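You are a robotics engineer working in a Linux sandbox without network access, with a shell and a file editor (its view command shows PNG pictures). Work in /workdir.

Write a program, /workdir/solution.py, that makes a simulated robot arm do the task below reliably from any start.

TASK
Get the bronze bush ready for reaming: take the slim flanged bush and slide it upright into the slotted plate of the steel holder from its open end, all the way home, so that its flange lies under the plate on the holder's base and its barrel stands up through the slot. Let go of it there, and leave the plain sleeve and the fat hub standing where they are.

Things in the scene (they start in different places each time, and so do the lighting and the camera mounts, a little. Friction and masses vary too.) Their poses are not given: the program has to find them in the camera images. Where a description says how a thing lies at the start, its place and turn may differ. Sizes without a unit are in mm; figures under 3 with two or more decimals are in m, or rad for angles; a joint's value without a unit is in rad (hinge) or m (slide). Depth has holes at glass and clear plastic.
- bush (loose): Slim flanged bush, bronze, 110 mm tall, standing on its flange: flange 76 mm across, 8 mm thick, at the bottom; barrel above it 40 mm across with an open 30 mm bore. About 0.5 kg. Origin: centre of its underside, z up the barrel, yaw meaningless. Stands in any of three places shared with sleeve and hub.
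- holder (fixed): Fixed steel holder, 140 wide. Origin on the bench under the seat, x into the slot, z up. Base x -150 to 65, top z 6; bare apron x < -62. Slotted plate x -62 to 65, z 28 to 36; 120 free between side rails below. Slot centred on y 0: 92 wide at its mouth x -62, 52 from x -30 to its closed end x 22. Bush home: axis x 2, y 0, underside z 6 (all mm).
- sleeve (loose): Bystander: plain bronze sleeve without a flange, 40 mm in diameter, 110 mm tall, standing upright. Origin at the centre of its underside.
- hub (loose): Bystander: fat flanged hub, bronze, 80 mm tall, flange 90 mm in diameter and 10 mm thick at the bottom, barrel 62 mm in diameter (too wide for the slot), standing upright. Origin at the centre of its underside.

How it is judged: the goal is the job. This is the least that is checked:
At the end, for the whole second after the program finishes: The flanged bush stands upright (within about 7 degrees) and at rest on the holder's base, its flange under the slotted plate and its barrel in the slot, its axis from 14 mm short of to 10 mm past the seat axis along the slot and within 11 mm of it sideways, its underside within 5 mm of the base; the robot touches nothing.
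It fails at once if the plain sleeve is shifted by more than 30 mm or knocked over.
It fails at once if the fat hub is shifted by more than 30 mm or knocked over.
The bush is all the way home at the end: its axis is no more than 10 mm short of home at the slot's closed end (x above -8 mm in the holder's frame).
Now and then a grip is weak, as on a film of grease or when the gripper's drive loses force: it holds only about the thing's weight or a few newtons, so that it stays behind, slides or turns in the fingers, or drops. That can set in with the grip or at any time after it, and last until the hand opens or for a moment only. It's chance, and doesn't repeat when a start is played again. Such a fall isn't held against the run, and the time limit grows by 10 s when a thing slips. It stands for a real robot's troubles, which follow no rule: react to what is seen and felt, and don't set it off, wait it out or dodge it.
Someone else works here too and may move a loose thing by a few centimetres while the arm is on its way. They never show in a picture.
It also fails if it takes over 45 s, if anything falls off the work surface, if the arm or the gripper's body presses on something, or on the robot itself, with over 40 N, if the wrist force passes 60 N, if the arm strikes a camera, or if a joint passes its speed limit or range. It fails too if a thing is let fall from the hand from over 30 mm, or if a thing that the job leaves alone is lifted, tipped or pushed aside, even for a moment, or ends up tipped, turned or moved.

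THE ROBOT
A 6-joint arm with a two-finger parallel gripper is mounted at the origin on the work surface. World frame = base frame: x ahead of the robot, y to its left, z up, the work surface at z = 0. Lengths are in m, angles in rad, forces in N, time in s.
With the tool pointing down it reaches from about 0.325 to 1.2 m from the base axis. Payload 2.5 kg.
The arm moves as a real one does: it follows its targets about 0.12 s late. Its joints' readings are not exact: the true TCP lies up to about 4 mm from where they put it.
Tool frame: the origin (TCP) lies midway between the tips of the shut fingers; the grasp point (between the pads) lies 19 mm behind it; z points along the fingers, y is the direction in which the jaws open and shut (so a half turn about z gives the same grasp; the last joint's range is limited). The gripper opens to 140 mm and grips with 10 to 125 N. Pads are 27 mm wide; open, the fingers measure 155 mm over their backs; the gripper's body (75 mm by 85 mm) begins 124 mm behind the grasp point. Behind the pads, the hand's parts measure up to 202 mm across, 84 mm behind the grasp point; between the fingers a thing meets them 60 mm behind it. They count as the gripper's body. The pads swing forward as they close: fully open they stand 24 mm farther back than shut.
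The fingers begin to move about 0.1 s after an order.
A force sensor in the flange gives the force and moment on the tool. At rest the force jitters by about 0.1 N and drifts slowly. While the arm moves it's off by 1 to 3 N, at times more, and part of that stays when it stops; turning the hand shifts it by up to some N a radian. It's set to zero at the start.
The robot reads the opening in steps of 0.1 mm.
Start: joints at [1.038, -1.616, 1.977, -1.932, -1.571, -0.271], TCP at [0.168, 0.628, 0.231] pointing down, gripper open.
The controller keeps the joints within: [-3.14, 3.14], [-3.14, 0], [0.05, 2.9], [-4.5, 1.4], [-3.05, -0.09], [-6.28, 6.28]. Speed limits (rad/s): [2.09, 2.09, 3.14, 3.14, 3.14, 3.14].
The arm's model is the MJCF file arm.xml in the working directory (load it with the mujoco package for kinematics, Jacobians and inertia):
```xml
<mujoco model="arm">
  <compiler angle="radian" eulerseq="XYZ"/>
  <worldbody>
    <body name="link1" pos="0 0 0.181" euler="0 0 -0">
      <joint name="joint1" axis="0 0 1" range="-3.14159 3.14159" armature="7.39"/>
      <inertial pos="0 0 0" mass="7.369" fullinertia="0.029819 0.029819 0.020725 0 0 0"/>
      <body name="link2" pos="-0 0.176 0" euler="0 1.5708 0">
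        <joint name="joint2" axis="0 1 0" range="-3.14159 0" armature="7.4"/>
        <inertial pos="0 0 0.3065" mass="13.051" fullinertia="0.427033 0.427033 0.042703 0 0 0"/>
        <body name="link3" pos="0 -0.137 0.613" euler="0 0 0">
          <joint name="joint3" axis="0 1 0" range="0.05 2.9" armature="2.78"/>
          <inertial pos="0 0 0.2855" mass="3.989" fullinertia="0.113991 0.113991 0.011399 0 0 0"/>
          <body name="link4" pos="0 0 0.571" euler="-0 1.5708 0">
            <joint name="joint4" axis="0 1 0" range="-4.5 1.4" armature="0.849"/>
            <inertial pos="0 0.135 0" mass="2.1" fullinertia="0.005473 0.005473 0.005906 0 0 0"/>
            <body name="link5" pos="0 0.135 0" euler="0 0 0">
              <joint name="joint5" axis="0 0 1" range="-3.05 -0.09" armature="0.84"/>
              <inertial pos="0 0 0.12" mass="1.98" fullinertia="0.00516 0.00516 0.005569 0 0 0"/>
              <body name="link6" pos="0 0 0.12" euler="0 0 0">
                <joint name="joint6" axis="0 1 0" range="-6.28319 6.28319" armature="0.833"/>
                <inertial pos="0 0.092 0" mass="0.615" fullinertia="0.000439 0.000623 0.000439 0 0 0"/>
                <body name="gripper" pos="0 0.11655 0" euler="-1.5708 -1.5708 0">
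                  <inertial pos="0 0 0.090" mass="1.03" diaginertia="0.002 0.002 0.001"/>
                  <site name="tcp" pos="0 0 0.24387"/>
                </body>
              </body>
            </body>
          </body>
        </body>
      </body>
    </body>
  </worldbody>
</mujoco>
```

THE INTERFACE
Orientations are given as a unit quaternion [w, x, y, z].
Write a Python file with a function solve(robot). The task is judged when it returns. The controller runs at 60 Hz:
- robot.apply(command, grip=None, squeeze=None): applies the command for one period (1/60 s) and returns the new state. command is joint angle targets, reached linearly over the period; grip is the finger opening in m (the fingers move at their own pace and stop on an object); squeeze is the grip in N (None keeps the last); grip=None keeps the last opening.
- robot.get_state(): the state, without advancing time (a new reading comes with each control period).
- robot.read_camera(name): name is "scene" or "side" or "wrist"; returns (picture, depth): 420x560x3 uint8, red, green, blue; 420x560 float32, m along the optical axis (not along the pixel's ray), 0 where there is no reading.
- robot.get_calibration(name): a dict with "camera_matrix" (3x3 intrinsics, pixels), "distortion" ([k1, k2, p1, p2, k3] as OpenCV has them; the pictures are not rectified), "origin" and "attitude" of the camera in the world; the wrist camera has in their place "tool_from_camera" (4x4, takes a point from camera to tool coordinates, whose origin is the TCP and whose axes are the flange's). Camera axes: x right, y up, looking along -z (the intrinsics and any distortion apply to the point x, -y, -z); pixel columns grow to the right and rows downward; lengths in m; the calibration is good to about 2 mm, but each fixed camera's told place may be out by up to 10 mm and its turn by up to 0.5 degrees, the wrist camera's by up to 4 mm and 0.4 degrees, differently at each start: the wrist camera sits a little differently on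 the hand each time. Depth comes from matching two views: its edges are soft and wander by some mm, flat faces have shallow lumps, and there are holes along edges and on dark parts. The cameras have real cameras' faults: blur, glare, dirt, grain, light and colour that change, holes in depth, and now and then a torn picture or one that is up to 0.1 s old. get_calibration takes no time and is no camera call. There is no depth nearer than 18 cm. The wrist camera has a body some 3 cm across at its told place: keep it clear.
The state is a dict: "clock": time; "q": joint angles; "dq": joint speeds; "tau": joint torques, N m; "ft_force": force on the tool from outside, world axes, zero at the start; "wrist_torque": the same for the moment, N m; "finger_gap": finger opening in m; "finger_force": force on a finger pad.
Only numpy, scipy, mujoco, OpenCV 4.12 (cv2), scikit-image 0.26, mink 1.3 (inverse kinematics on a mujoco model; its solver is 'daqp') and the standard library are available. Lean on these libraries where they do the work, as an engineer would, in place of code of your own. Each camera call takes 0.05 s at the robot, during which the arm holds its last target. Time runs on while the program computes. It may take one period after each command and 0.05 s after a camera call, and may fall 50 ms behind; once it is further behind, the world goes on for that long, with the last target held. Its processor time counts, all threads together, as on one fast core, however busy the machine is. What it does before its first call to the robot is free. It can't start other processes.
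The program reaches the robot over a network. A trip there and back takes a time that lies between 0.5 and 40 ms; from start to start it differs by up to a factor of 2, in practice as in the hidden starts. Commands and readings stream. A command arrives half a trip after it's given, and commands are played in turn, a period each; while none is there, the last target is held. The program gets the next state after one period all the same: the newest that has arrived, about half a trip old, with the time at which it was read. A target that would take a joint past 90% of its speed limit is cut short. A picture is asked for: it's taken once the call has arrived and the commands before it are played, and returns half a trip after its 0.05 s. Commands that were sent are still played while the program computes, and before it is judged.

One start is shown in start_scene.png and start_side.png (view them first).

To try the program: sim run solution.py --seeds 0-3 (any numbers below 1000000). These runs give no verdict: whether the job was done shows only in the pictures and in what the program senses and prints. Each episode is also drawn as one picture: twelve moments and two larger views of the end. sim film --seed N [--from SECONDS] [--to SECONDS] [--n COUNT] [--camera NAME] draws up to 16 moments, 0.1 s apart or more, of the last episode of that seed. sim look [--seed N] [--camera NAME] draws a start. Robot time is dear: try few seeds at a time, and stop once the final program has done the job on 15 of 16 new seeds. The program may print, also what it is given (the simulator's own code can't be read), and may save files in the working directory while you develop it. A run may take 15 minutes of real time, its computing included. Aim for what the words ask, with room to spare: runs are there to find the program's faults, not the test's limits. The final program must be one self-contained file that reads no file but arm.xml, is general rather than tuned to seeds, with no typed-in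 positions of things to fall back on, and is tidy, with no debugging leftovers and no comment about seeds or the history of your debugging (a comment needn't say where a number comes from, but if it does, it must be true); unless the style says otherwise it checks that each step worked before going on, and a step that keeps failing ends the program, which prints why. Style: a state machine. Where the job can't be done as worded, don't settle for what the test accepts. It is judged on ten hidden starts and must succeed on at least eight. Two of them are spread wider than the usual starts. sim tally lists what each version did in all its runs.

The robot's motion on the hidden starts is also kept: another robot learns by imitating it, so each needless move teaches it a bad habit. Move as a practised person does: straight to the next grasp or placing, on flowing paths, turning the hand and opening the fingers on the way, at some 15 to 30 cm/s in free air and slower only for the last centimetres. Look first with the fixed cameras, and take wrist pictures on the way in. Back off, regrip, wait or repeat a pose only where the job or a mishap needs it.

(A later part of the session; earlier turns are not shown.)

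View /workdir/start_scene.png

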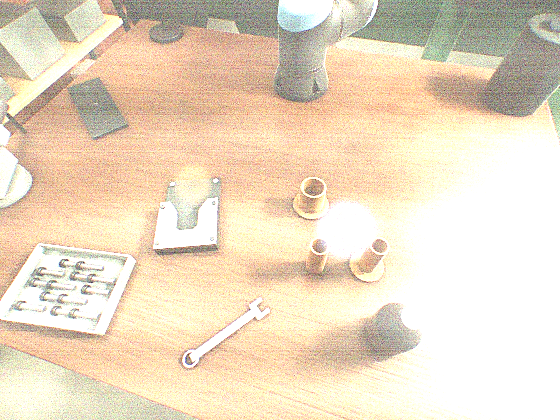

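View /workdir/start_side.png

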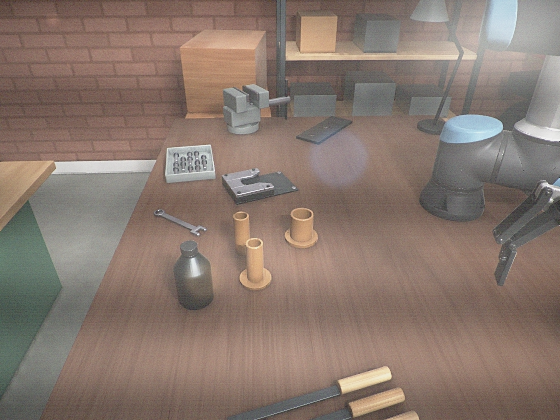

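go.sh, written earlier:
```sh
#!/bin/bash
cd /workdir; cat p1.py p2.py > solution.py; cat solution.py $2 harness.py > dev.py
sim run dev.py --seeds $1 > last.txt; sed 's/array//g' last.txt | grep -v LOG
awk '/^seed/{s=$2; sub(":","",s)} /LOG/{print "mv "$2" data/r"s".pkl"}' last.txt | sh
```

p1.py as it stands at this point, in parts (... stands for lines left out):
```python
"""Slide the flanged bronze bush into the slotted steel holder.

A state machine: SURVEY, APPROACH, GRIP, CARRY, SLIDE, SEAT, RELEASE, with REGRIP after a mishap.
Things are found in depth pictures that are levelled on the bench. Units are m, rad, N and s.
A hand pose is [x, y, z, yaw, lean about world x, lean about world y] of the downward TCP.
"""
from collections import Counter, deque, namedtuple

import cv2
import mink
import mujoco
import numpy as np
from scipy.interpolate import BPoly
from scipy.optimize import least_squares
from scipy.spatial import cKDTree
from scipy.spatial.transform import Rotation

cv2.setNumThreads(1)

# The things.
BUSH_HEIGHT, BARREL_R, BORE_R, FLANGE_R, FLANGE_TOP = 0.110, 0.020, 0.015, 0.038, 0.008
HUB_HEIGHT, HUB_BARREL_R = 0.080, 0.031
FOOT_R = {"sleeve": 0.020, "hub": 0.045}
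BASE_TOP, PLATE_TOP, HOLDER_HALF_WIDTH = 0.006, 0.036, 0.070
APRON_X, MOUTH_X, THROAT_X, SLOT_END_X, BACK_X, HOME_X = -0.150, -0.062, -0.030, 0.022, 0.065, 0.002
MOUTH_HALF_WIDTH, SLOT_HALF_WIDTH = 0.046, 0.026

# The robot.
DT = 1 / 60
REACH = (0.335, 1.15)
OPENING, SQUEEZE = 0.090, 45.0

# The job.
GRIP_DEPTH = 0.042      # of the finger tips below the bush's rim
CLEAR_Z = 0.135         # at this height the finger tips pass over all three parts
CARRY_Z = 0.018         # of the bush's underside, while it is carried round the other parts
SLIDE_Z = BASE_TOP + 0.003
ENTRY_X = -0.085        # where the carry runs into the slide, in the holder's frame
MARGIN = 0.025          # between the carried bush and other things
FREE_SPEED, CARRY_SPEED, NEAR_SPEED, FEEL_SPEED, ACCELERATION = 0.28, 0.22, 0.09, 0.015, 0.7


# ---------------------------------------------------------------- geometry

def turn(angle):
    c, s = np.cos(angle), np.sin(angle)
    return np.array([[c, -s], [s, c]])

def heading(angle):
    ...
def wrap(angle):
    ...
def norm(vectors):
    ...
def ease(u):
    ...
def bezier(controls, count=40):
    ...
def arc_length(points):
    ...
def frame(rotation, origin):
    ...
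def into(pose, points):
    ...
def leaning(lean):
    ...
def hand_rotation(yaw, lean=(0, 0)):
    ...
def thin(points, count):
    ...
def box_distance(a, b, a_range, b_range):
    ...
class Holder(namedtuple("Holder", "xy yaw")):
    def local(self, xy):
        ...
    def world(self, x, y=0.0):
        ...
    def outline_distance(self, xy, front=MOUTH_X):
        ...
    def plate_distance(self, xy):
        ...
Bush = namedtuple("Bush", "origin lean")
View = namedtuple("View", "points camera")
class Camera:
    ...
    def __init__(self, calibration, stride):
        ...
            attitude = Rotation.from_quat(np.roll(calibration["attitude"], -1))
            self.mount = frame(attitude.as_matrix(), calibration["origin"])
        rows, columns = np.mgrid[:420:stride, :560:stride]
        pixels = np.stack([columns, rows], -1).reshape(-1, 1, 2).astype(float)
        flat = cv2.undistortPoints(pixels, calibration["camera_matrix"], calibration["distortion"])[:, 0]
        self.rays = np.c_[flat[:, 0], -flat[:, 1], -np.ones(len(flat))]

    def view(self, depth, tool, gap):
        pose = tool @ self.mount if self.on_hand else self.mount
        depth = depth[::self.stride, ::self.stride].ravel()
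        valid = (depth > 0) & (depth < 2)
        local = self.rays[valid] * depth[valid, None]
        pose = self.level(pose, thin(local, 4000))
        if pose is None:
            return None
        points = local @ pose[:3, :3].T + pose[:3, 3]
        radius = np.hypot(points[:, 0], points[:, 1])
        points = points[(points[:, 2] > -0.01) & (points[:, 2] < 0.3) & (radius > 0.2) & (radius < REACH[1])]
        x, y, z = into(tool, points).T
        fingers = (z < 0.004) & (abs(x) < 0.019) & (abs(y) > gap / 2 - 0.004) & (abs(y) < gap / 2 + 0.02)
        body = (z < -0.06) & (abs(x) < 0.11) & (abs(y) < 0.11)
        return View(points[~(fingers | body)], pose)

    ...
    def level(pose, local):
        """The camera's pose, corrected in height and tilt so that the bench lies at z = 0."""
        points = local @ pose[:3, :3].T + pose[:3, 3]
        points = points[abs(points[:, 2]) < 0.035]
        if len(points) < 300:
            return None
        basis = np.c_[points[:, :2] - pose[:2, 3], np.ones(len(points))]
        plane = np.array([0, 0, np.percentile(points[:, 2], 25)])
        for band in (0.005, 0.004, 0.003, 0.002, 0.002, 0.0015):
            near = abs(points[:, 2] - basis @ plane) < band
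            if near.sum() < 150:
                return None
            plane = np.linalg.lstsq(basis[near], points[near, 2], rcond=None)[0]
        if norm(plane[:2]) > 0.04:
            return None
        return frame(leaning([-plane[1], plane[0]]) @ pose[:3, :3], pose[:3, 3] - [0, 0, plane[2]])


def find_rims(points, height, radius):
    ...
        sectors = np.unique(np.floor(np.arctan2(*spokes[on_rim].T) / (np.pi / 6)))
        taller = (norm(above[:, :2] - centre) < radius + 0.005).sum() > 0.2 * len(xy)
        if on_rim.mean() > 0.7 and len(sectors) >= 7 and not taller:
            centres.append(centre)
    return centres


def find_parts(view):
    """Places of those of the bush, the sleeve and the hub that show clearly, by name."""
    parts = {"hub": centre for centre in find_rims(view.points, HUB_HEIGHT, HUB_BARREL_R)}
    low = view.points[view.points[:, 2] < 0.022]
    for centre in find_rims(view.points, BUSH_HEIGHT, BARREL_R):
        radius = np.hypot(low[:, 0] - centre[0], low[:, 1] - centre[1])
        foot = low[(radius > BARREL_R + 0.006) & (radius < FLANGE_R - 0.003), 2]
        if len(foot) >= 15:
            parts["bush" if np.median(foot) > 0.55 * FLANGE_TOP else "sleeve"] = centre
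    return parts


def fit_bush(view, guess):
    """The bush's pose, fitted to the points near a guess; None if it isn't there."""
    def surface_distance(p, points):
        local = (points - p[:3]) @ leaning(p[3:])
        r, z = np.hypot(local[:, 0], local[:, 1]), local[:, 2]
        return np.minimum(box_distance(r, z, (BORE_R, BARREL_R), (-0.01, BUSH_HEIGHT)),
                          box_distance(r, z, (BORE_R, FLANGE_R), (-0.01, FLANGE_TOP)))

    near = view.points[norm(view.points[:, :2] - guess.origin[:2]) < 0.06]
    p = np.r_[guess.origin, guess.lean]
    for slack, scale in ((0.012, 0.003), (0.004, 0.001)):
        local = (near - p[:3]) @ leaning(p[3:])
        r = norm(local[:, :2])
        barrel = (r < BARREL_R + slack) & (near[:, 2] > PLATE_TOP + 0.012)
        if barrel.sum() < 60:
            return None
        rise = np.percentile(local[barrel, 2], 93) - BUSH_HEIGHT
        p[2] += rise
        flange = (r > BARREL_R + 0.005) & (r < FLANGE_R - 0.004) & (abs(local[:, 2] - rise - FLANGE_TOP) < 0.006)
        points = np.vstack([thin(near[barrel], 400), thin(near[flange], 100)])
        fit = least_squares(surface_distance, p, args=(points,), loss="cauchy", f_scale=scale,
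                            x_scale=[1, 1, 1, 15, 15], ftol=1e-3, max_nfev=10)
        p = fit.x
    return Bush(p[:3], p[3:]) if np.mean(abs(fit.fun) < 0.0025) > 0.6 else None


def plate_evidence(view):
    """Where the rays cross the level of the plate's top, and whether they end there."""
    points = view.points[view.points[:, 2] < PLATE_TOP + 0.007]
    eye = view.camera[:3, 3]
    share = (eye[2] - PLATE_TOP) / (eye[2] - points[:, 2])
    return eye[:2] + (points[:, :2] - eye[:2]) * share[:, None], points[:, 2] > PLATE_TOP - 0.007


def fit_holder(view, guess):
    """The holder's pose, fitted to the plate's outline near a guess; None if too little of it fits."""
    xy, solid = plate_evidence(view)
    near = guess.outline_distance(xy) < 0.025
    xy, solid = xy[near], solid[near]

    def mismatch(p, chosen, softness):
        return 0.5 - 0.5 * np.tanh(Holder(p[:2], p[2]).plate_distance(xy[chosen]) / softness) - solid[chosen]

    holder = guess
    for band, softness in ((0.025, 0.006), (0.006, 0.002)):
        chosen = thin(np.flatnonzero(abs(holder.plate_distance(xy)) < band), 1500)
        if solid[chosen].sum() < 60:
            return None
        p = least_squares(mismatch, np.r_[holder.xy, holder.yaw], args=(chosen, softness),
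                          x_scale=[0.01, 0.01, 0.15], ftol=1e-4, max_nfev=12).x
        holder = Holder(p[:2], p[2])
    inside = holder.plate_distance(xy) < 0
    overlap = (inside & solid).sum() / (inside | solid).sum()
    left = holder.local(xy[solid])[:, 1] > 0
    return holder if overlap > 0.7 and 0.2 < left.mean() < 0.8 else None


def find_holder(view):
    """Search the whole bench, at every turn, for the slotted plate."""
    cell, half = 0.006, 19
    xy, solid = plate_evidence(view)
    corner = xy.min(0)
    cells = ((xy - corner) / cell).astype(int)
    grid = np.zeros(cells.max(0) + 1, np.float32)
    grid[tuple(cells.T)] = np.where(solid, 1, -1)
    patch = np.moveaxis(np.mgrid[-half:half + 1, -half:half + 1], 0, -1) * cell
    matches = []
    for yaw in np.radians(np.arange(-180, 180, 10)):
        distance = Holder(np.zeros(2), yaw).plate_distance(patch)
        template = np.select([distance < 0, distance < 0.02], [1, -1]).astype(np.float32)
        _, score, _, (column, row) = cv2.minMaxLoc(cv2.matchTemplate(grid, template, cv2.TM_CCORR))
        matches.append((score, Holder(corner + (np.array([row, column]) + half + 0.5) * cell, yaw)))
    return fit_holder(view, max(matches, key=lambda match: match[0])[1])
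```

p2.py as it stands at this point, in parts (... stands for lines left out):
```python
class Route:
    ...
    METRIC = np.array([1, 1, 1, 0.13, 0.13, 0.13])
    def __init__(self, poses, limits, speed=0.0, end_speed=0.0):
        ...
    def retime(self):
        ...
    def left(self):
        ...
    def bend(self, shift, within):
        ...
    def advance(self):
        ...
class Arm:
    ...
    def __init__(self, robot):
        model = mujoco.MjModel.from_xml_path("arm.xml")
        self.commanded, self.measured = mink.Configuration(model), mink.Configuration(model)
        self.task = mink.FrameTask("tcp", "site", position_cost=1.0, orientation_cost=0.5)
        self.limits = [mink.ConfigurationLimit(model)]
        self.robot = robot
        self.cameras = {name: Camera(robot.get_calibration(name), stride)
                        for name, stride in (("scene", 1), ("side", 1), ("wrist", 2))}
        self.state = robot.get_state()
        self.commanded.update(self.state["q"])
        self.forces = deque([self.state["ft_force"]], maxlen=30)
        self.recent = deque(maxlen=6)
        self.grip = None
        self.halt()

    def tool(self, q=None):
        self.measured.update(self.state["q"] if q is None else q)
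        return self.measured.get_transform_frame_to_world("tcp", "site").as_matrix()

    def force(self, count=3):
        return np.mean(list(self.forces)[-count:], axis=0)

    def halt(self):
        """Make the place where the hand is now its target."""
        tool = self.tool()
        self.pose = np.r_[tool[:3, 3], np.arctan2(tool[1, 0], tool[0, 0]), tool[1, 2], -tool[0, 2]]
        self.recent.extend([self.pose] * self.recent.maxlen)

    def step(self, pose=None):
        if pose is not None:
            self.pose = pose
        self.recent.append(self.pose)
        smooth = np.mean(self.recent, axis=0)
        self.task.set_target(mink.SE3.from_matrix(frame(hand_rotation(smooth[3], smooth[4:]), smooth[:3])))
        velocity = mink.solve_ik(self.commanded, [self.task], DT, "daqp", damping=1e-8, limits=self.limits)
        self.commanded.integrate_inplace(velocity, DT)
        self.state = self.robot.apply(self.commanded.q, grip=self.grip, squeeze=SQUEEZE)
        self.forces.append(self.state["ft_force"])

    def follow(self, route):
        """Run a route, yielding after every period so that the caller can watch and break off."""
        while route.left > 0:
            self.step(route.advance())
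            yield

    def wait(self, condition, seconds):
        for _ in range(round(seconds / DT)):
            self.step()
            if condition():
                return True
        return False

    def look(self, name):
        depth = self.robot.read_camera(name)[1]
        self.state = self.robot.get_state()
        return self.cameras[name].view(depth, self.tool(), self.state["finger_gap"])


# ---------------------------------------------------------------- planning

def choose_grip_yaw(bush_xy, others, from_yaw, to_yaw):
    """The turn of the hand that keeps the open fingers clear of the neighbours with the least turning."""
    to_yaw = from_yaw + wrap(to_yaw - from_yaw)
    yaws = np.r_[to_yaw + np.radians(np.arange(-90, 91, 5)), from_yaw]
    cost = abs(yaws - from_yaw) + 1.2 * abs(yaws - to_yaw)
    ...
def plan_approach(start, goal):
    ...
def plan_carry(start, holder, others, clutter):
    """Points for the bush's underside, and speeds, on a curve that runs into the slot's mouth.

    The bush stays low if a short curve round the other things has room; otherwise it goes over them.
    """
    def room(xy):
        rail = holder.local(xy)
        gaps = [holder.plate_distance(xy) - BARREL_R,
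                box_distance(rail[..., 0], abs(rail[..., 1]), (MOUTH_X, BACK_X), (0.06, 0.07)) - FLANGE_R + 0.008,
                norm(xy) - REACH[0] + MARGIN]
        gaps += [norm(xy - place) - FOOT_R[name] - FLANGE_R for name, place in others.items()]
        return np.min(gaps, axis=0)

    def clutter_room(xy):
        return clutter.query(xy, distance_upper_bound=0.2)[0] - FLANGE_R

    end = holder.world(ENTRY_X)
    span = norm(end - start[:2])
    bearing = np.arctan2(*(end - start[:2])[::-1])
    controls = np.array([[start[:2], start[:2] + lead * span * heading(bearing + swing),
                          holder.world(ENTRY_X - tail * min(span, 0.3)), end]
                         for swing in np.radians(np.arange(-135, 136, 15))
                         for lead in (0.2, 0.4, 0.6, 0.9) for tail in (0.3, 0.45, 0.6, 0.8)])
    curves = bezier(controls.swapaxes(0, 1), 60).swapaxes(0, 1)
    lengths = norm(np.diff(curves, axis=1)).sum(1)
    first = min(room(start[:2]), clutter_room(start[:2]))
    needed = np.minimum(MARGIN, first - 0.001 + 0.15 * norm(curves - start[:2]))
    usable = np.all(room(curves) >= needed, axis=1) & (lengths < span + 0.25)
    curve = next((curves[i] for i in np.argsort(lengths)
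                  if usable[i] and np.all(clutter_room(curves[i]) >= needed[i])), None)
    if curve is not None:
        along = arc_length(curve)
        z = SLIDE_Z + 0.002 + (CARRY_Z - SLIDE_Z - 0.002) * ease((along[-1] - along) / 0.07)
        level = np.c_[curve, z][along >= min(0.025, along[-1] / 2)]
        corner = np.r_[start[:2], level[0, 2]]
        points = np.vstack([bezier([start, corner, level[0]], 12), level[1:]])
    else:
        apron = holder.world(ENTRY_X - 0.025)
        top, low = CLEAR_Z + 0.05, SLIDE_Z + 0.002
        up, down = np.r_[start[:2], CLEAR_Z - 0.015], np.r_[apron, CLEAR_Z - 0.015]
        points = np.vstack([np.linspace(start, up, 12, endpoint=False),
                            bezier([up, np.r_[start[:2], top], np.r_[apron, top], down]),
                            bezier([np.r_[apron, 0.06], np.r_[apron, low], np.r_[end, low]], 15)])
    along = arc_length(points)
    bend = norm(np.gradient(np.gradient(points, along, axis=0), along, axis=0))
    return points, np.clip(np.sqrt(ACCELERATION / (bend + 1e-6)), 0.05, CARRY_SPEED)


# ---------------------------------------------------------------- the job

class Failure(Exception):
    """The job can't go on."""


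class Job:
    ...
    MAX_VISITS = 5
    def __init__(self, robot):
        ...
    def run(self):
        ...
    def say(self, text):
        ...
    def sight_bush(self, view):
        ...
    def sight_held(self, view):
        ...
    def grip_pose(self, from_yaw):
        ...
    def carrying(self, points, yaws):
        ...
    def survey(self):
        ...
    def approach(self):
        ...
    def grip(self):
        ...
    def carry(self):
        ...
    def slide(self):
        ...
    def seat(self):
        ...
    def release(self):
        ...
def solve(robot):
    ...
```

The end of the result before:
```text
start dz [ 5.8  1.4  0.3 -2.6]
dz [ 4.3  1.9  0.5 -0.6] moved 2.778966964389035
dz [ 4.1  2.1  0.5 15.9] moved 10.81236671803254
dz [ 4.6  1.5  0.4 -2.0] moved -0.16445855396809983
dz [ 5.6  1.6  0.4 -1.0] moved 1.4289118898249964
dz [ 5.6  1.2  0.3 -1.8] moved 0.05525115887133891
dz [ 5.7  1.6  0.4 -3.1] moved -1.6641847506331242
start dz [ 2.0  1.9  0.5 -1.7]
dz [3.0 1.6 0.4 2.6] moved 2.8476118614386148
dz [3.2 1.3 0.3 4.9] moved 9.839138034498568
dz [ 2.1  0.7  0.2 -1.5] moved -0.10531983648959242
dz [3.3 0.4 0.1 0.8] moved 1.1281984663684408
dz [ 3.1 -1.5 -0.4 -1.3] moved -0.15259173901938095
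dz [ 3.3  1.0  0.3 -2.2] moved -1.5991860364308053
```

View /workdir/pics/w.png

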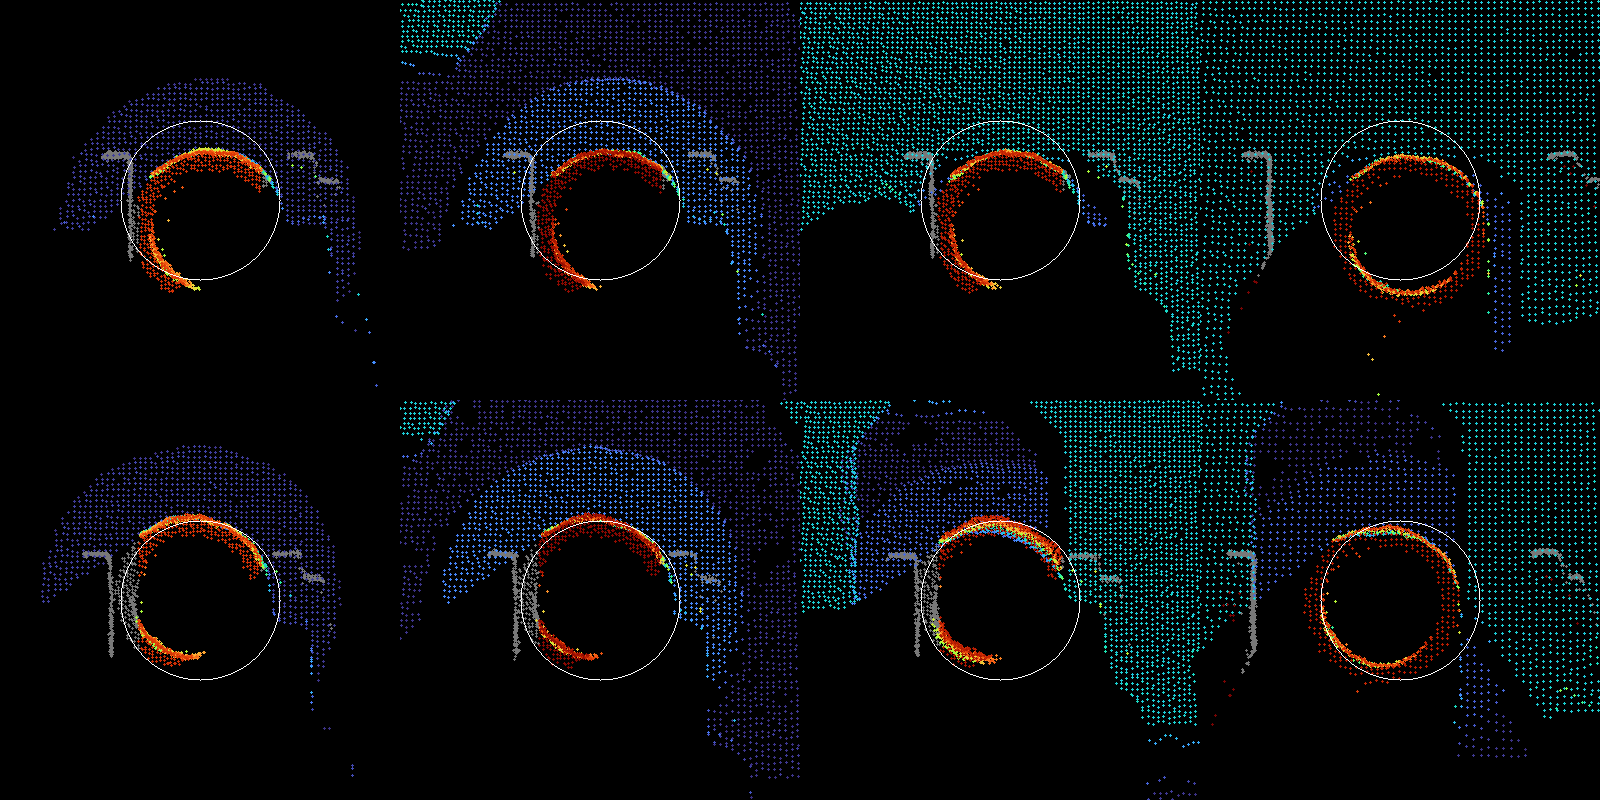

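```bash
cd /workdir; python - <<'E'
s=open('p1.py').read()
a=s.index('    def surface_distance(p, points):');b=s.index('    near = view.points[norm(view.points[:, :2] - guess')
s=s[:a]+'''    def surface_distance(p, points):
        rotation = leaning(p[3:])
        local, eye = (points - p[:3]) @ rotation, (view.camera[:3, 3] - p[:3]) @ rotation
        r, z = np.hypot(local[:, 0], local[:, 1]), local[:, 2]
        # The camera sees the outer wall on the near side of the barrel and the bore on the far side.
        near_side = (local[:, :2] * (eye - local)[:, :2]).sum(1) > 0
        gaps = np.stack([r - np.where(near_side, BARREL_R, BORE_R), z - BUSH_HEIGHT, z - FLANGE_TOP])
        return np.choose(abs(gaps).argmin(0), gaps)

'''+s[b:]
s=s.replace('''        barrel = (r < BARREL_R + slack) & (near[:, 2] > PLATE_TOP + 0.012)
''','''        barrel = (r < BARREL_R + slack) & (near[:, 2] > PLATE_TOP + 0.012)
''')
a=s.index('    def view(self, depth, tool, gap):');b=s.index('        points = local @ pose[:3, :3].T + pose[:3, 3]\n        radius')
s=s[:a]+'''    def unproject(self, depth):
        depth = depth[::self.stride, ::self.stride].ravel()
        valid = (depth > 0) & (depth < 2)
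        return self.rays[valid] * depth[valid, None]

    def view(self, local, tool, gap):
        """A view of these camera points; it is empty if the bench doesn't show."""
        told = tool @ self.mount if self.on_hand else self.mount
        pose = self.level(told, local)
        if pose is None:
            return View(np.empty((0, 3)), told)
'''+s[b:]
s=s.replace('''        points = local @ pose[:3, :3].T + pose[:3, 3]
        points = points[abs(points[:, 2]) < 0.035]''','''        points = thin(local, 4000) @ pose[:3, :3].T + pose[:3, 3]
        points = points[abs(points[:, 2]) < 0.035]''')
s=s.replace('''    corner = xy.min(0)
''','''    if not solid.any():
        return None
    corner = xy.min(0)
''')
s=s.replace('''A state machine: SURVEY, APPROACH, GRIP, CARRY, SLIDE, SEAT, RELEASE, with REGRIP after a mishap.
''','''A state machine: survey, approach, grip, carry, slide, seat, release, verify.
After a mishap, set_down, regrip and relocate lead back into that line.
''')
s=s.replace("ENTRY_X = -0.085 ","ENTRY_X = -0.095 ").replace('''OPENING, SQUEEZE = 0.090, 45.0
''','''SETTLE_TIME = 0.2       # for the arm to catch up with its target
PICTURE_AGES = np.arange(0.04, 0.171, 0.01)     # that a picture may have when the call returns
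OPENING, RELEASE_OPENING, SQUEEZE = 0.090, 0.066, 45.0
''')
open('p1.py','w').write(s)

s=open('p2.py').read()
s=s.replace('''        self.recent = deque(maxlen=6)
''','''        self.history = deque([self.state], maxlen=20)
        self.recent = deque(maxlen=6)
''')
s=s.replace('''        self.forces.append(self.state["ft_force"])
''','''        self.forces.append(self.state["ft_force"])
        self.history.append(self.state)
''')
s=s.replace('''    def halt(self):''','''    def jolt(self):
        """The force's change from its recent level, which leaves out the sensor's drift."""
        return self.force() - np.median(self.forces, axis=0)

    def halt(self):''')
a=s.index('    def wait(self');b=s.index('# ---------------------------------------------------------------- planning')
s=s[:a]+'''    def move(self, pose, speed):
        for _ in self.follow(Route(np.array([self.pose, pose]), speed)):
            pass

    def brake(self, route):
        while route.speed > 3 * ACCELERATION * DT and route.left > 0:
            route.speed -= 3 * ACCELERATION * DT
            self.step(route.advance())

    def wait(self, seconds, until=lambda: False):
        for _ in range(round(seconds / DT)):
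            self.step()
            if until():
                return True
        return False

    def look(self, name):
        camera = self.cameras[name]
        depth = self.robot.read_camera(name)[1]
        self.state = self.robot.get_state()
        self.history.append(self.state)
        local = camera.unproject(depth)
        tool = self.tool_when_taken(camera, local) if camera.on_hand else self.tool()
        return camera.view(local, tool, self.state["finger_gap"])

    def tool_when_taken(self, camera, local):
        """Date a wrist picture by the height above the bench from which it was taken."""
        clocks = [state["clock"] for state in self.history]
        joints = np.transpose([state["q"] for state in self.history])
        past = np.transpose([np.interp(clocks[-1] - PICTURE_AGES, clocks, joint) for joint in joints])
        tools = np.array([self.tool(q) for q in past])
        cost = ((PICTURE_AGES - 0.08) / 0.06) ** 2
        seen = camera.level(tools[cost.argmin()] @ camera.mount, local)
        if seen is not None:
            cost += (((tools @ camera.mount)[:, 2, 3] - seen[2, 3]) / 0.0007) ** 2
        return tools[cost.argmin()]

    def level_wrist_camera(self):
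        """With the arm at rest, take a wrist view and keep its correction of the camera's mount."""
        view = self.look("wrist")
        self.cameras["wrist"].mount = np.linalg.inv(self.tool()) @ view.camera
        return view


'''+s[b:]
s=s.replace(" - FLANGE_R + 0.008,"," - FLANGE_R,").replace("ENTRY_X - 0.025)","ENTRY_X - 0.03)")
s=s[:s.index('# ---------------------------------------------------------------- the job')]
s+='''def plan_slide(start, holder, moving):
    """Points for the bush's underside, and speeds, onto the slot's centre line and a little past home."""
    x, y = holder.local(start[:2])
    merge = max(THROAT_X - 0.02 - x, 0.008)
    lead = merge / 3 if moving else 0
    local = np.vstack([bezier([[x, y, start[2]], [x + lead, y, start[2]],
                               [x + merge / 2, 0, SLIDE_Z], [x + merge, 0, SLIDE_Z]], 20),
                       np.linspace([x + merge, 0, SLIDE_Z], [HOME_X + 0.008, 0, SLIDE_Z], 30)[1:]])
    points = np.array([np.r_[holder.world(x, y), z] for x, y, z in local])
    return points, np.interp(local[:, 0], [HOME_X - 0.025, HOME_X - 0.005], [NEAR_SPEED, FEEL_SPEED])


# ---------------------------------------------------------------- the job

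class Failure(Exception):
    """The job can't go on."""


class Job:
    """Each state is a method that does one step, checks it and returns the next state."""
    MAX_VISITS = 5

    def __init__(self, robot):
        self.arm = Arm(robot)
        self.holder = None
        self.bush = None                # its pose when last seen
        self.others = {}                # places of the sleeve and the hub
        self.clutter = None             # everything else that stands up from the bench
        self.far, self.close = {}, {}   # the parts' places by the fixed cameras and by the wrist camera
        self.registered = False
        self.held = None                # the gripped bush's origin in tool coordinates
        self.unloaded = 0.0             # the vertical force reading with an empty hand
        self.aloft = 0                  # periods since the gripped bush was lifted
        self.grip_z = 0.0
        self.speed = 0.0                # that the carry hands on to the slide
        self.visits = Counter()
        self.problem = ""

    def run(self):
        state = self.survey
        while state is not None:
            self.visits[state] += 1
            if self.visits[state] > self.MAX_VISITS:
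                raise Failure(f"{state.__name__} was tried {self.MAX_VISITS} times; last problem: {self.problem}")
            self.say(state.__name__)
            state = state()

    def say(self, text):
        print(f"{self.arm.state['clock']:5.2f} s  {text}")

    def mishap(self, problem, state):
        self.problem = problem
        self.say(f"problem: {problem}")
        return state

    # Seeing and feeling.

    def note(self, parts):
        """Take in the places that a fixed camera gives."""
        self.far.update(parts)
        self.others.update({name: xy for name, xy in parts.items() if name != "bush"})
        if "bush" in parts:
            self.bush = Bush(np.r_[parts["bush"], self.floor(parts["bush"])], np.zeros(2))

    def register(self):
        """Shift the fixed cameras, and what they saw, to agree with the wrist camera."""
        offset = common_offset(self.far, self.close, 0.018)
        for name in ("scene", "side"):
            self.arm.cameras[name].mount[:2, 3] += offset
        self.holder = Holder(self.holder.xy + offset, self.holder.yaw)
        for name, xy in self.others.items():
            if xy is self.far.get(name):
                self.others[name] = xy + offset
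        self.registered = True

    def sight_bush(self, view):
        """Take in the parts that a wrist view shows; True if the bush is among them."""
        parts = find_parts(view)
        self.close.update(parts)
        rim = parts.pop("bush", None)
        self.others.update(parts)
        bush = fit_bush(view, self.bush if rim is None else Bush(np.r_[rim, 0], np.zeros(2)))
        if bush is None or any(norm(bush.origin[:2] - xy) < FLANGE_R for xy in parts.values()):
            return False
        self.bush = bush
        return True

    def sight_held(self, view):
        """The gripped bush's origin in tool coordinates by a wrist view, or None."""
        tool = view.camera @ np.linalg.inv(self.arm.cameras["wrist"].mount)
        bush = fit_bush(view, Bush(tool[:3, :3] @ self.held + tool[:3, 3], self.arm.pose[4:]))
        if bush is None:
            return None
        self.bush = bush
        return into(tool, bush.origin)

    def has_shifted(self, held):
        return norm(held - self.held) > 0.004 or norm(self.bush.lean - self.arm.pose[4:]) > 0.06

    def barrel_is_gripped(self):
        state = self.arm.state
        return abs(state["finger_gap"] - 2 * BARREL_R) < 0.005 and state["finger_force"] > 0.4 * SQUEEZE

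    def grip_problem(self):
        """What feels wrong about the grip, if anything; to be called every period."""
        if not self.barrel_is_gripped():
            return "the fingers have lost their hold"
        self.aloft = self.aloft + 1 if self.arm.tool()[2, 3] > self.grip_z + 0.0015 else 0
        if self.aloft >= 8 and self.unloaded - self.arm.force(8)[2] < 0.35 * BUSH_WEIGHT:
            return "the bush's weight is not on the hand"
        return None

    def floor(self, xy):
        """The height of what is under a flange at this place."""
        return BASE_TOP if self.holder.outline_distance(xy, APRON_X) < FLANGE_R else 0.0

    def is_in_lane(self):
        x, y = self.holder.local(self.bush.origin[:2])
        return ENTRY_X - 0.03 < x < SLOT_END_X and abs(y) < 0.03

    def is_home(self, slack=0.004):
        x, y = self.holder.local(self.bush.origin[:2])
        return (abs(x - HOME_X) < slack and abs(y) < 0.008
                and abs(self.bush.origin[2] - BASE_TOP) < 0.006 and norm(self.bush.lean) < 0.07)

    # Poses and small moves.

    def grip_pose(self, yaw):
        lean = self.bush.lean * (norm(self.bush.lean) > 0.04)
        return np.r_[self.bush.origin + leaning(self.bush.lean)[:, 2] * (BUSH_HEIGHT - GRIP_DEPTH), yaw, lean]

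    def clear_grip_pose(self, from_yaw):
        return self.grip_pose(choose_grip_yaw(self.bush.origin[:2], self.others, from_yaw, self.holder.yaw))

    def held_origin(self):
        pose = self.arm.pose
        return pose[:3] + hand_rotation(pose[3], pose[4:]) @ self.held

    def carrying(self, points, end_yaw):
        """Hand poses that take the bush's underside through these points, turning and righting it."""
        along, start = arc_length(points), self.arm.pose
        yaws = start[3] + wrap(end_yaw - start[3]) * ease(along / (0.9 * along[-1]))
        leans = np.outer(1 - ease(along / 0.03), start[4:])
        return np.array([np.r_[point - hand_rotation(yaw, lean) @ self.held, yaw, lean]
                         for point, yaw, lean in zip(points, yaws, leans)])

    def lower(self, height):
        """Lower the bush from about this height until it is felt to stand; True if it was."""
        arm = self.arm
        drops = np.linspace(0, max(height, 0) + 0.003, 20)
        speeds = np.interp(height - drops, [0.002, 0.01, 0.04], [0.007, 0.04, NEAR_SPEED])
        hanging = arm.force(8)[2]
        for _ in arm.follow(Route(arm.pose - np.outer(drops, UP), speeds)):
            if arm.force(2)[2] - hanging > 0.7 * BUSH_WEIGHT:
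                arm.halt()
                return True
        return False

    def let_go(self):
        arm = self.arm
        arm.grip = RELEASE_OPENING
        if not arm.wait(2.0, until=lambda: arm.state["finger_gap"] > RELEASE_OPENING - 0.012):
            raise Failure("the fingers don't open")

    def rise(self, z):
        self.arm.move(self.arm.pose + UP * max(z - self.arm.pose[2], 0), CARRY_SPEED)
        self.arm.wait(SETTLE_TIME)

    # The states.

    def survey(self):
        arm = self.arm
        scene, side = arm.look("scene"), arm.look("side")
        parts, side_parts = find_parts(scene), find_parts(side)
        offset = common_offset(side_parts, parts, 0.03)
        arm.cameras["side"].mount[:2, 3] += offset
        self.note({**{name: xy + offset for name, xy in side_parts.items()}, **parts})
        self.holder = self.holder or find_holder(scene)
        last_resort = self.visits[self.survey] > 2
        if self.holder is None and last_resort:
            holder = find_holder(side)
            self.holder = holder and Holder(holder.xy + offset, holder.yaw)
        if self.holder is None or self.bush is None:
            return self.mishap(f"the {'bush' if self.holder else 'holder'} is not to be seen", self.survey)
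        if len(self.others) < 2 and not last_resort:
            return self.mishap("the sleeve or the hub is not to be seen", self.survey)
        self.clutter = find_clutter(scene, self.holder, self.far.values())
        arm.level_wrist_camera()
        return self.approach

    def approach(self):
        arm = self.arm
        arm.grip = OPENING
        route = plan_approach(arm.pose, self.clear_grip_pose(arm.pose[3]))

        def aim():
            shift = self.clear_grip_pose(route.poses[-1, 3]) - route.poses[-1]
            route.bend(shift, max(route.left - GRIP_DEPTH - 0.005, 0.015))
            return norm(shift[:2])

        scene_look_due, wrist_look_at, seen = route.left > 0.3, 0.08, False
        for _ in arm.follow(route):
            if route.left < 0.08 and norm(arm.jolt()) > 12:
                arm.halt()
                return self.mishap("the fingers met something on the way down", self.relocate)
            if scene_look_due and route.left < 0.24:
                scene_look_due = False
                self.note(find_parts(arm.look("scene")))
                aim()
            elif route.left < wrist_look_at:
                first = wrist_look_at > 0.06
                sighted = self.sight_bush(arm.look("wrist"))
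                seen = seen or sighted
                on_course = sighted and aim() < 0.02
                wrist_look_at = 0.05 if first and not on_course else 0
                if not first and not seen:
                    arm.brake(route)
                    return self.mishap("the bush is not under the hand", self.relocate)
        return self.grip

    def grip(self):
        arm = self.arm
        arm.grip = 0.0
        arm.wait(0.1)
        self.unloaded = arm.force(20)[2]
        if not self.registered:
            bush = self.bush
            self.note({**find_parts(arm.look("side")), **find_parts(arm.look("scene"))})
            self.bush = bush
            self.register()
        if not arm.wait(0.8, until=self.barrel_is_gripped):
            return self.mishap("the fingers have no firm hold of the barrel", self.regrip)
        self.grip_z, self.aloft, self.speed = arm.tool()[2, 3], 0, 0.0
        self.held = into(arm.tool(), self.bush.origin)
        held = self.sight_held(arm.level_wrist_camera())
        if held is None:
            held = self.sight_held(arm.level_wrist_camera())
        if held is not None:
            self.held = held
            if self.has_shifted(held):
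                return self.mishap("the bush sits askew in the fingers", self.regrip)
        return self.slide if self.is_in_lane() else self.carry

    def carry(self):
        arm = self.arm
        points, speeds = plan_carry(self.held_origin(), self.holder, self.others, self.clutter)
        route = Route(self.carrying(points, self.holder.yaw), speeds, end_speed=NEAR_SPEED)
        for _ in arm.follow(route):
            if self.aloft > 20 and norm(arm.jolt()) > 12:
                arm.halt()
                return self.mishap("the bush met something on the way", self.set_down)
            problem = self.grip_problem()
            if problem:
                arm.brake(route)
                return self.mishap(problem, self.set_down)
        self.speed = route.speed
        return self.slide

    def slide(self):
        arm = self.arm
        speed, self.speed = self.speed, 0.0
        view = arm.look("wrist")
        holder = fit_holder(view, self.holder)
        if holder is None:
            view = arm.look("wrist")
            holder = fit_holder(view, self.holder)
        self.holder = holder or self.holder
        held = self.sight_held(view)
        if held is not None and self.has_shifted(held):
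            return self.mishap("the bush has shifted in the fingers", self.set_down)
        points, speeds = plan_slide(self.held_origin(), self.holder, moving=speed > 0)
        route = Route(self.carrying(points, arm.pose[3]), speeds, speed)
        for _ in arm.follow(route):
            resistance = -arm.jolt()[:2] @ heading(self.holder.yaw)
            if route.done > 0.004 and resistance > (2.5 if route.speed <= FEEL_SPEED * 1.1 else 7):
                arm.halt()
                break
            problem = self.grip_problem()
            if problem:
                arm.brake(route)
                return self.mishap(problem, self.set_down)
        return self.seat

    def seat(self):
        arm = self.arm
        arm.wait(0.05)
        view = arm.look("wrist")
        self.holder = fit_holder(view, self.holder) or self.holder
        held = self.sight_held(view)
        if held is None:
            self.bush = Bush(self.held_origin(), np.zeros(2))
        if not self.is_home():
            if held is None or self.has_shifted(held):
                return self.mishap("the bush has shifted in the fingers, short of home", self.set_down)
            return self.mishap("the bush has stopped short of home", self.slide)
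        height = self.bush.origin[2] - BASE_TOP
        if not self.lower(height) and self.unloaded - arm.force(8)[2] > 0.6 * BUSH_WEIGHT:
            return self.mishap("the bush is not felt to stand on the base", self.seat)
        return self.release

    def release(self):
        self.let_go()
        self.rise(CLEAR_Z + 0.025)
        return self.verify

    def verify(self):
        view = self.arm.look("wrist")
        self.holder = fit_holder(view, self.holder) or self.holder
        if not self.sight_bush(view):
            return self.mishap("the bush is not seen in the holder", self.relocate)
        if not self.is_home(slack=0.006):
            return self.mishap("the bush is not home", self.approach)
        x, y = 1000 * self.holder.local(self.bush.origin[:2])
        self.say(f"done: the bush stands at x {x:.1f} mm, y {y:.1f} mm in the holder")
        return None

    def set_down(self):
        """Stand the bush on what is under it, if it still hangs in the fingers."""
        arm = self.arm
        arm.wait(SETTLE_TIME)
        if arm.state["finger_gap"] > BARREL_R:
            if self.sight_held(arm.look("wrist")) is not None:
                origin = self.bush.origin
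                height = origin[2] - FLANGE_R * np.sin(norm(self.bush.lean)) - self.floor(origin[:2])
            else:
                origin = self.held_origin()
                hanging = self.unloaded - arm.force(8)[2] > 0.5 * BUSH_WEIGHT
                height = origin[2] - self.floor(origin[:2]) if hanging else 0.0
                self.bush = Bush(origin, np.zeros(2))
            if height > 0.001:
                self.lower(height)
        return self.regrip

    def regrip(self):
        """Open the fingers, and grip afresh on the spot if the bush stands between them."""
        arm = self.arm
        if arm.state["finger_gap"] < BARREL_R:
            return self.relocate
        self.let_go()
        arm.wait(SETTLE_TIME)
        if not self.sight_bush(arm.look("wrist")):
            return self.relocate
        if self.is_home():
            return self.release
        goal = self.grip_pose(arm.pose[3])
        along, across, _ = into(arm.tool(), goal[:3])
        if abs(along) > 0.025 or abs(across) > 0.016 or norm(self.bush.lean) > 0.16:
            return self.relocate
        arm.move(goal, NEAR_SPEED)
        return self.grip

    def relocate(self):
        """Lift the empty hand clear and find the bush anew."""
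        arm = self.arm
        self.rise(CLEAR_Z + 0.05)
        parts = {**find_parts(arm.look("side")), **find_parts(arm.look("scene"))}
        self.note(parts)
        if self.sight_bush(arm.look("wrist")):
            return self.verify if self.is_home() else self.approach
        if "bush" in parts:
            return self.approach
        return self.mishap("no upright bush is to be seen", self.relocate)


def solve(robot):
    try:
        Job(robot).run()
    except Failure as failure:
        print(f"Stopped: {failure}")
'''
open('p2.py','w').write(s)
s=open('p1.py').read()
s=s.replace("HUB_HEIGHT, HUB","BUSH_WEIGHT = 4.9\nHUB_HEIGHT, HUB",1).replace("0.015, 0.7\n","0.015, 0.7\nUP = np.array([0, 0, 1.0, 0, 0, 0])\n")
s+='''

def find_clutter(view, holder, places):
    """A search tree of what else stands on the bench, without the false depth behind the parts."""
    xy = view.points[view.points[:, 2] > CARRY_Z - 0.004, :2]
    xy = xy[holder.outline_distance(xy, APRON_X) > 0.05]
    eye = view.camera[:3, 3]
    for place in places:
        shadow = (place - eye[:2]) * BUSH_HEIGHT / (eye[2] - BUSH_HEIGHT)
        share = np.clip((xy - place) @ shadow / (shadow @ shadow), 0, 1)
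        xy = xy[norm(xy - place - np.outer(share, shadow)) > 0.055]
    return cKDTree(xy[cKDTree(xy).query(xy, k=[4])[0][:, 0] < 0.008])


def common_offset(places, better_places, limit):
    """The shift between two sets of sightings, leaving out parts that have moved."""
    shifts = [better_places[name] - xy for name, xy in places.items() if name in better_places]
    shifts = [shift for shift in shifts if norm(shift) < limit]
    return np.median(shifts, axis=0) if shifts else np.zeros(2)
'''
open('p1.py','w').write(s)
E
cat > verbose.py <<'E'

def _wrap(name):
    f = globals()[name]
    def g(*a, **k):
        r = f(*a, **k)
        if isinstance(r, dict): o = {n: (x*1e3).round(1).tolist() for n, x in r.items()}
        else: o = None if r is None else (np.hstack(r)*1e3).round(1).tolist()
        print('           ', name, o); return r
    globals()[name] = g
for _n in ('find_parts', 'fit_bush', 'fit_holder', 'common_offset'): _wrap(_n)
E
./go.sh 0-3 verbose.py
```

```text
seed 0: ran (1.49 s, 0.05 s of it while the program computed)
  peaks (forces smoothed over 0.04 s; joint_speed as a share of its limit): {'wrist_N': 0.03, 'joint_speed': 0.0}
  printed:
     0.04 s  survey
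                find_parts {'hub': [479.0, 273.5], 'sleeve': [505.2, 130.3], 'bush': [597.2, 157.1]}
                find_parts {'hub': [479.1, 276.5], 'sleeve': [505.6, 130.4], 'bush': [599.5, 160.1]}
                common_offset [-0.4, -3.0]
    Traceback (most recent call last):
      File "/workdir/dev.py", line 933, in solve
        try: _solve(R())
             ~~~~~~^^^^^
      File "/workdir/dev.py", line 905, in solve
        Job(robot).run()
        ~~~~~~~~~~~~~~^^
      File "/workdir/dev.py", line 584, in run
        state = state()
      File "/workdir/dev.py", line 715, in survey
        self.note({**{name: xy + offset for name, xy in side_parts.items()}, **parts})
        ~~~~~~~~~^^^^^^^^^^^^^^^^^^^^^^^^^^^^^^^^^^^^^^^^^^^^^^^^^^^^^^^^^^^^^^^^^^^^^
      File "/workdir/dev.py", line 601, in note
        self.bush = Bush(np.r_[parts["bush"], self.floor(parts["bush"])], np.zeros(2))
                                              ~~~~~~~~~~^^^^^^^^^^^^^^^
      File "/workdir/dev.py", line 653, in floor
        return BASE_TOP if self.holder.outline_distance(xy, APRON_X) < FLANGE_R else 0.0
                           ^^^^^^^^^^^^^^^^^^^^^^^^^^^^
    AttributeError: 'NoneType' object has no attribute 'outline_distance'
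    
seed 1: ran (1.49 s, 0.05 s of it while the program computed)
  peaks (forces smoothed over 0.04 s; joint_speed as a share of its limit): {'wrist_N': 0.03, 'joint_speed': 0.0}
  printed:
     0.04 s  survey
                find_parts {'hub': [635.1, 207.8], 'sleeve': [446.1, 315.4], 'bush': [494.8, 44.8]}
                find_parts {'hub': [631.2, 211.1], 'sleeve': [443.1, 318.9], 'bush': [490.8, 47.3]}
                common_offset [3.9, -3.3]
    Traceback (most recent call last):
      File "/workdir/dev.py", line 933, in solve
        try: _solve(R())
             ~~~~~~^^^^^
      File "/workdir/dev.py", line 905, in solve
        Job(robot).run()
        ~~~~~~~~~~~~~~^^
      File "/workdir/dev.py", line 584, in run
        state = state()
      File "/workdir/dev.py", line 715, in survey
        self.note({**{name: xy + offset for name, xy in side_parts.items()}, **parts})
        ~~~~~~~~~^^^^^^^^^^^^^^^^^^^^^^^^^^^^^^^^^^^^^^^^^^^^^^^^^^^^^^^^^^^^^^^^^^^^^
      File "/workdir/dev.py", line 601, in note
        self.bush = Bush(np.r_[parts["bush"], self.floor(parts["bush"])], np.zeros(2))
                                              ~~~~~~~~~~^^^^^^^^^^^^^^^
      File "/workdir/dev.py", line 653, in floor
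        return BASE_TOP if self.holder.outline_distance(xy, APRON_X) < FLANGE_R else 0.0
                           ^^^^^^^^^^^^^^^^^^^^^^^^^^^^
    AttributeError: 'NoneType' object has no attribute 'outline_distance'
    
seed 2: ran (1.49 s, 0.05 s of it while the program computed)
  peaks (forces smoothed over 0.04 s; joint_speed as a share of its limit): {'wrist_N': 0.03, 'joint_speed': 0.0}
  printed:
     0.04 s  survey
                find_parts {'hub': [475.9, 147.9], 'sleeve': [443.0, 268.3], 'bush': [539.9, 336.0]}
                find_parts {'hub': [484.6, 153.4], 'sleeve': [450.6, 272.7], 'bush': [547.8, 341.4]}
                common_offset [-7.9, -5.4]
    Traceback (most recent call last):
      File "/workdir/dev.py", line 933, in solve
        try: _solve(R())
             ~~~~~~^^^^^
      File "/workdir/dev.py", line 905, in solve
        Job(robot).run()
        ~~~~~~~~~~~~~~^^
      File "/workdir/dev.py", line 584, in run
        state = state()
      File "/workdir/dev.py", line 715, in survey
        self.note({**{name: xy + offset for name, xy in side_parts.items()}, **parts})
        ~~~~~~~~~^^^^^^^^^^^^^^^^^^^^^^^^^^^^^^^^^^^^^^^^^^^^^^^^^^^^^^^^^^^^^^^^^^^^^
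      File "/workdir/dev.py", line 601, in note
        self.bush = Bush(np.r_[parts["bush"], self.floor(parts["bush"])], np.zeros(2))
                                              ~~~~~~~~~~^^^^^^^^^^^^^^^
      File "/workdir/dev.py", line 653, in floor
        return BASE_TOP if self.holder.outline_distance(xy, APRON_X) < FLANGE_R else 0.0
                           ^^^^^^^^^^^^^^^^^^^^^^^^^^^^
    AttributeError: 'NoneType' object has no attribute 'outline_distance'
    
seed 3: ran (1.5 s, 0.05 s of it while the program computed)
  peaks (forces smoothed over 0.04 s; joint_speed as a share of its limit): {'wrist_N': 0.03, 'joint_speed': 0.0}
  printed:
     0.04 s  survey
                find_parts {'hub': [523.7, 102.7], 'bush': [448.8, 207.3], 'sleeve': [640.6, 259.1]}
                find_parts {'hub': [522.7, 104.3], 'bush': [445.2, 210.2], 'sleeve': [640.4, 263.1]}
                common_offset [1.0, -2.9]
    Traceback (most recent call last):
      File "/workdir/dev.py", line 933, in solve
        try: _solve(R())
             ~~~~~~^^^^^
      File "/workdir/dev.py", line 905, in solve
        Job(robot).run()
        ~~~~~~~~~~~~~~^^
      File "/workdir/dev.py", line 584, in run
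        state = state()
      File "/workdir/dev.py", line 715, in survey
        self.note({**{name: xy + offset for name, xy in side_parts.items()}, **parts})
        ~~~~~~~~~^^^^^^^^^^^^^^^^^^^^^^^^^^^^^^^^^^^^^^^^^^^^^^^^^^^^^^^^^^^^^^^^^^^^^
      File "/workdir/dev.py", line 601, in note
        self.bush = Bush(np.r_[parts["bush"], self.floor(parts["bush"])], np.zeros(2))
                                              ~~~~~~~~~~^^^^^^^^^^^^^^^
      File "/workdir/dev.py", line 653, in floor
        return BASE_TOP if self.holder.outline_distance(xy, APRON_X) < FLANGE_R else 0.0
                           ^^^^^^^^^^^^^^^^^^^^^^^^^^^^
    AttributeError: 'NoneType' object has no attribute 'outline_distance'
    
4 run
```

```bash
cd /workdir; python - <<'E'
s=open('p2.py').read()
l='''        self.note({**{name: xy + offset for name, xy in side_parts.items()}, **parts})
'''
s=s.replace(l,'')
s=s.replace('''        if self.holder is None or self.bush is None:
            return self.mishap(f"the {'bush' if self.holder else 'holder'} is not to be seen", self.survey)
''','''        if self.holder is None:
            return self.mishap("the holder is not to be seen", self.survey)
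'''+l+'''        if self.bush is None:
            return self.mishap("the bush is not to be seen", self.survey)
''')
open('p2.py','w').write(s)
E
./go.sh 1-2 verbose.py
```

```text
seed 1: ran (11.09 s, 0.16 s of it while the program computed)
  peaks (forces smoothed over 0.04 s; joint_speed as a share of its limit): {'wrist_N': 9.63, 'joint_speed': 0.3}
  printed:
     0.06 s  survey
                find_parts {'hub': [635.1, 207.4], 'sleeve': [445.6, 314.7], 'bush': [495.0, 45.2]}
                find_parts {'hub': [631.4, 210.6], 'sleeve': [442.5, 319.7], 'bush': [491.1, 47.8]}
                common_offset [3.8, -3.3]
                fit_holder [674.0, -101.0, 544.6]
     0.37 s  approach
                find_parts {'hub': [634.8, 207.4], 'sleeve': [445.7, 315.4], 'bush': [495.3, 44.5]}
                find_parts {'bush': [488.6, 48.9]}
                fit_bush [487.7, 48.2, -0.3, 1.4, -6.2]
     4.17 s  grip
                find_parts {'hub': [633.9, 207.0], 'sleeve': [445.4, 315.2], 'bush': [490.1, 48.6]}
                find_parts {'hub': [634.7, 207.5], 'sleeve': [445.6, 314.9], 'bush': [495.3, 44.5]}
                common_offset [-6.7, 4.4]
                fit_bush [486.5, 49.7, -0.1, 2.5, 2.9]
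     4.61 s  carry
     6.06 s  slide
                fit_holder [662.7, -96.6, 551.5]
                fit_bush [566.6, -147.2, 12.0, 4.7, -0.0]
     8.07 s  seat
                fit_holder [665.3, -96.8, 552.2]
                fit_bush [665.4, -94.1, 8.1, -2.4, 17.2]
     8.64 s  release
     9.71 s  verify
                fit_holder [665.4, -96.9, 548.6]
                find_parts {'bush': [667.4, -93.7]}
                fit_bush [665.2, -95.7, 5.5, -16.6, 6.8]
     9.78 s  done: the bush stands at x 0.4 mm, y 1.1 mm in the holder
seed 2: ran (11.94 s, 0.23 s of it while the program computed)
  peaks (forces smoothed over 0.04 s; joint_speed as a share of its limit): {'wrist_N': 10.72, 'joint_speed': 0.22}; upsets: ['bush was moved 19 mm at 2.7 s']
  printed:
     0.06 s  survey
                find_parts {'hub': [475.6, 147.7], 'sleeve': [442.9, 268.1], 'bush': [539.5, 336.0]}
                find_parts {'hub': [484.2, 154.0], 'sleeve': [450.4, 272.6], 'bush': [548.3, 342.5]}
                common_offset [-8.6, -6.4]
                fit_holder [580.9, -205.8, -482.3]
     0.38 s  approach
                find_parts {'hub': [476.2, 147.5], 'sleeve': [442.6, 268.1], 'bush': [539.6, 336.3]}
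                find_parts {'hub': [478.3, 153.5], 'sleeve': [445.5, 270.7], 'bush': [556.5, 330.8]}
                fit_bush [556.7, 330.9, -0.5, -11.2, -9.2]
     3.71 s  grip
                find_parts {'hub': [475.6, 148.3], 'sleeve': [442.9, 265.3]}
                find_parts {'hub': [475.7, 148.2], 'sleeve': [445.7, 267.9], 'bush': [556.6, 327.7]}
                common_offset [-0.1, 3.1]
                fit_bush [555.9, 331.0, -0.3, -2.2, 4.1]
     4.13 s  carry
     6.83 s  slide
                fit_holder [582.8, -205.3, -484.5]
                fit_bush [485.2, -144.1, 11.7, -3.2, -3.3]
     8.84 s  seat
                fit_holder [584.1, -206.1, -486.0]
                fit_bush [585.5, -206.2, 7.8, 9.8, 7.1]
     9.42 s  release
    10.50 s  verify
                fit_holder [583.3, -205.6, -486.9]
                find_parts {'bush': [586.5, -207.3]}
                fit_bush [583.7, -207.2, 5.3, -9.4, 15.3]
    10.57 s  done: the bush stands at x 1.1 mm, y -1.3 mm in the holder
seed 1 drawn, picture: /workdir/pics/film_16_1.png
seed 2 drawn, picture: /workdir/pics/film_16_2.png
2 run
```

```bash
cd /workdir; ./go.sh 3-10 verbose.py | grep -v -e find_parts -e fit_ -e drawn -e printed
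```

```text
seed 3: ran (11.4 s, 0.17 s of it while the program computed)
  peaks (forces smoothed over 0.04 s; joint_speed as a share of its limit): {'wrist_N': 14.75, 'joint_speed': 0.29}; upsets: ['bush was moved 25 mm at 2.0 s']
     0.04 s  survey
                common_offset [1.0, -2.9]
     0.38 s  approach
     3.62 s  grip
                common_offset [-0.4, -1.2]
     4.04 s  carry
     6.38 s  slide
     8.36 s  seat
     8.94 s  release
    10.01 s  verify
    10.09 s  done: the bush stands at x 1.6 mm, y 0.8 mm in the holder
seed 4: ran (13.07 s, 0.23 s of it while the program computed)
  peaks (forces smoothed over 0.04 s; joint_speed as a share of its limit): {'wrist_N': 18.3, 'joint_speed': 0.23}
     0.04 s  survey
                common_offset [-3.0, 2.7]
     0.38 s  approach
     3.84 s  grip
                common_offset [-2.0, 3.1]
     4.27 s  carry
     5.52 s  problem: the bush met something on the way
     5.52 s  set_down
     5.79 s  regrip
     6.68 s  grip
     7.01 s  carry
     7.91 s  slide
     9.93 s  seat
    10.53 s  release
    11.62 s  verify
    11.70 s  done: the bush stands at x 1.2 mm, y 2.5 mm in the holder
seed 5: ran (11.79 s, 0.17 s of it while the program computed)
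  peaks (forces smoothed over 0.04 s; joint_speed as a share of its limit): {'wrist_N': 8.87, 'joint_speed': 0.23}
     0.04 s  survey
                common_offset [4.9, -3.6]
     0.39 s  approach
     4.38 s  grip
                common_offset [-2.0, 2.3]
     4.81 s  carry
     6.89 s  slide
     8.82 s  seat
     9.33 s  release
    10.40 s  verify
    10.48 s  done: the bush stands at x 0.4 mm, y 0.8 mm in the holder
seed 6: ran (11.99 s, 0.17 s of it while the program computed)
  peaks (forces smoothed over 0.04 s; joint_speed as a share of its limit): {'wrist_N': 12.62, 'joint_speed': 0.23}
     0.00 s  survey
                common_offset [8.1, -12.5]
     0.38 s  approach
     4.00 s  grip
                common_offset [-2.5, 2.9]
     4.44 s  carry
     6.89 s  slide
     8.91 s  seat
     9.53 s  release
    10.61 s  verify
    10.68 s  done: the bush stands at x 1.1 mm, y 0.3 mm in the holder
seed 7: ran (10.82 s, 0.1 s of it while the program computed)
  peaks (forces smoothed over 0.04 s; joint_speed as a share of its limit): {'wrist_N': 11.06, 'joint_speed': 0.29}
     0.00 s  survey
                common_offset [-4.9, -1.0]
     0.33 s  approach
     3.63 s  grip
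                common_offset [2.3, -0.0]
     4.06 s  carry
     5.92 s  slide
     8.06 s  seat
     8.37 s  release
     9.43 s  verify
     9.52 s  done: the bush stands at x 0.5 mm, y 1.4 mm in the holder
seed 8: ran (12.88 s, 0.17 s of it while the program computed)
  peaks (forces smoothed over 0.04 s; joint_speed as a share of its limit): {'wrist_N': 12.68, 'joint_speed': 0.26}; upsets: ['bush was moved 16 mm at 3.1 s']
     0.05 s  survey
                common_offset [8.1, 7.4]
     0.40 s  approach
     4.05 s  grip
                common_offset [-6.6, 1.2]
     4.47 s  carry
     8.00 s  slide
     9.87 s  seat
    10.43 s  release
    11.50 s  verify
    11.57 s  done: the bush stands at x 1.5 mm, y -0.3 mm in the holder
seed 9: ran (11.32 s, 0.22 s of it while the program computed)
  peaks (forces smoothed over 0.04 s; joint_speed as a share of its limit): {'wrist_N': 11.6, 'joint_speed': 0.28}; upsets: ['bush was moved 22 mm at 2.9 s']
     0.04 s  survey
                common_offset [-12.1, -6.1]
     0.39 s  approach
     3.80 s  grip
                common_offset [6.4, -0.2]
     4.24 s  carry
     6.24 s  slide
     8.21 s  seat
     8.79 s  release
     9.88 s  verify
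     9.95 s  done: the bush stands at x 1.0 mm, y 1.4 mm in the holder
seed 10: ran (14.18 s, 0.17 s of it while the program computed)
  peaks (forces smoothed over 0.04 s; joint_speed as a share of its limit): {'wrist_N': 13.02, 'joint_speed': 0.24}
     0.04 s  survey
                common_offset [-4.5, -4.3]
     0.39 s  approach
     4.09 s  grip
                common_offset [-0.5, 1.7]
     4.52 s  carry
     4.85 s  problem: the fingers have lost their hold
     4.85 s  set_down
     5.82 s  regrip
     6.54 s  grip
     6.89 s  carry
     9.14 s  slide
    11.07 s  seat
    11.70 s  release
    12.78 s  verify
    12.87 s  done: the bush stands at x 1.1 mm, y -0.7 mm in the holder
8 run
```

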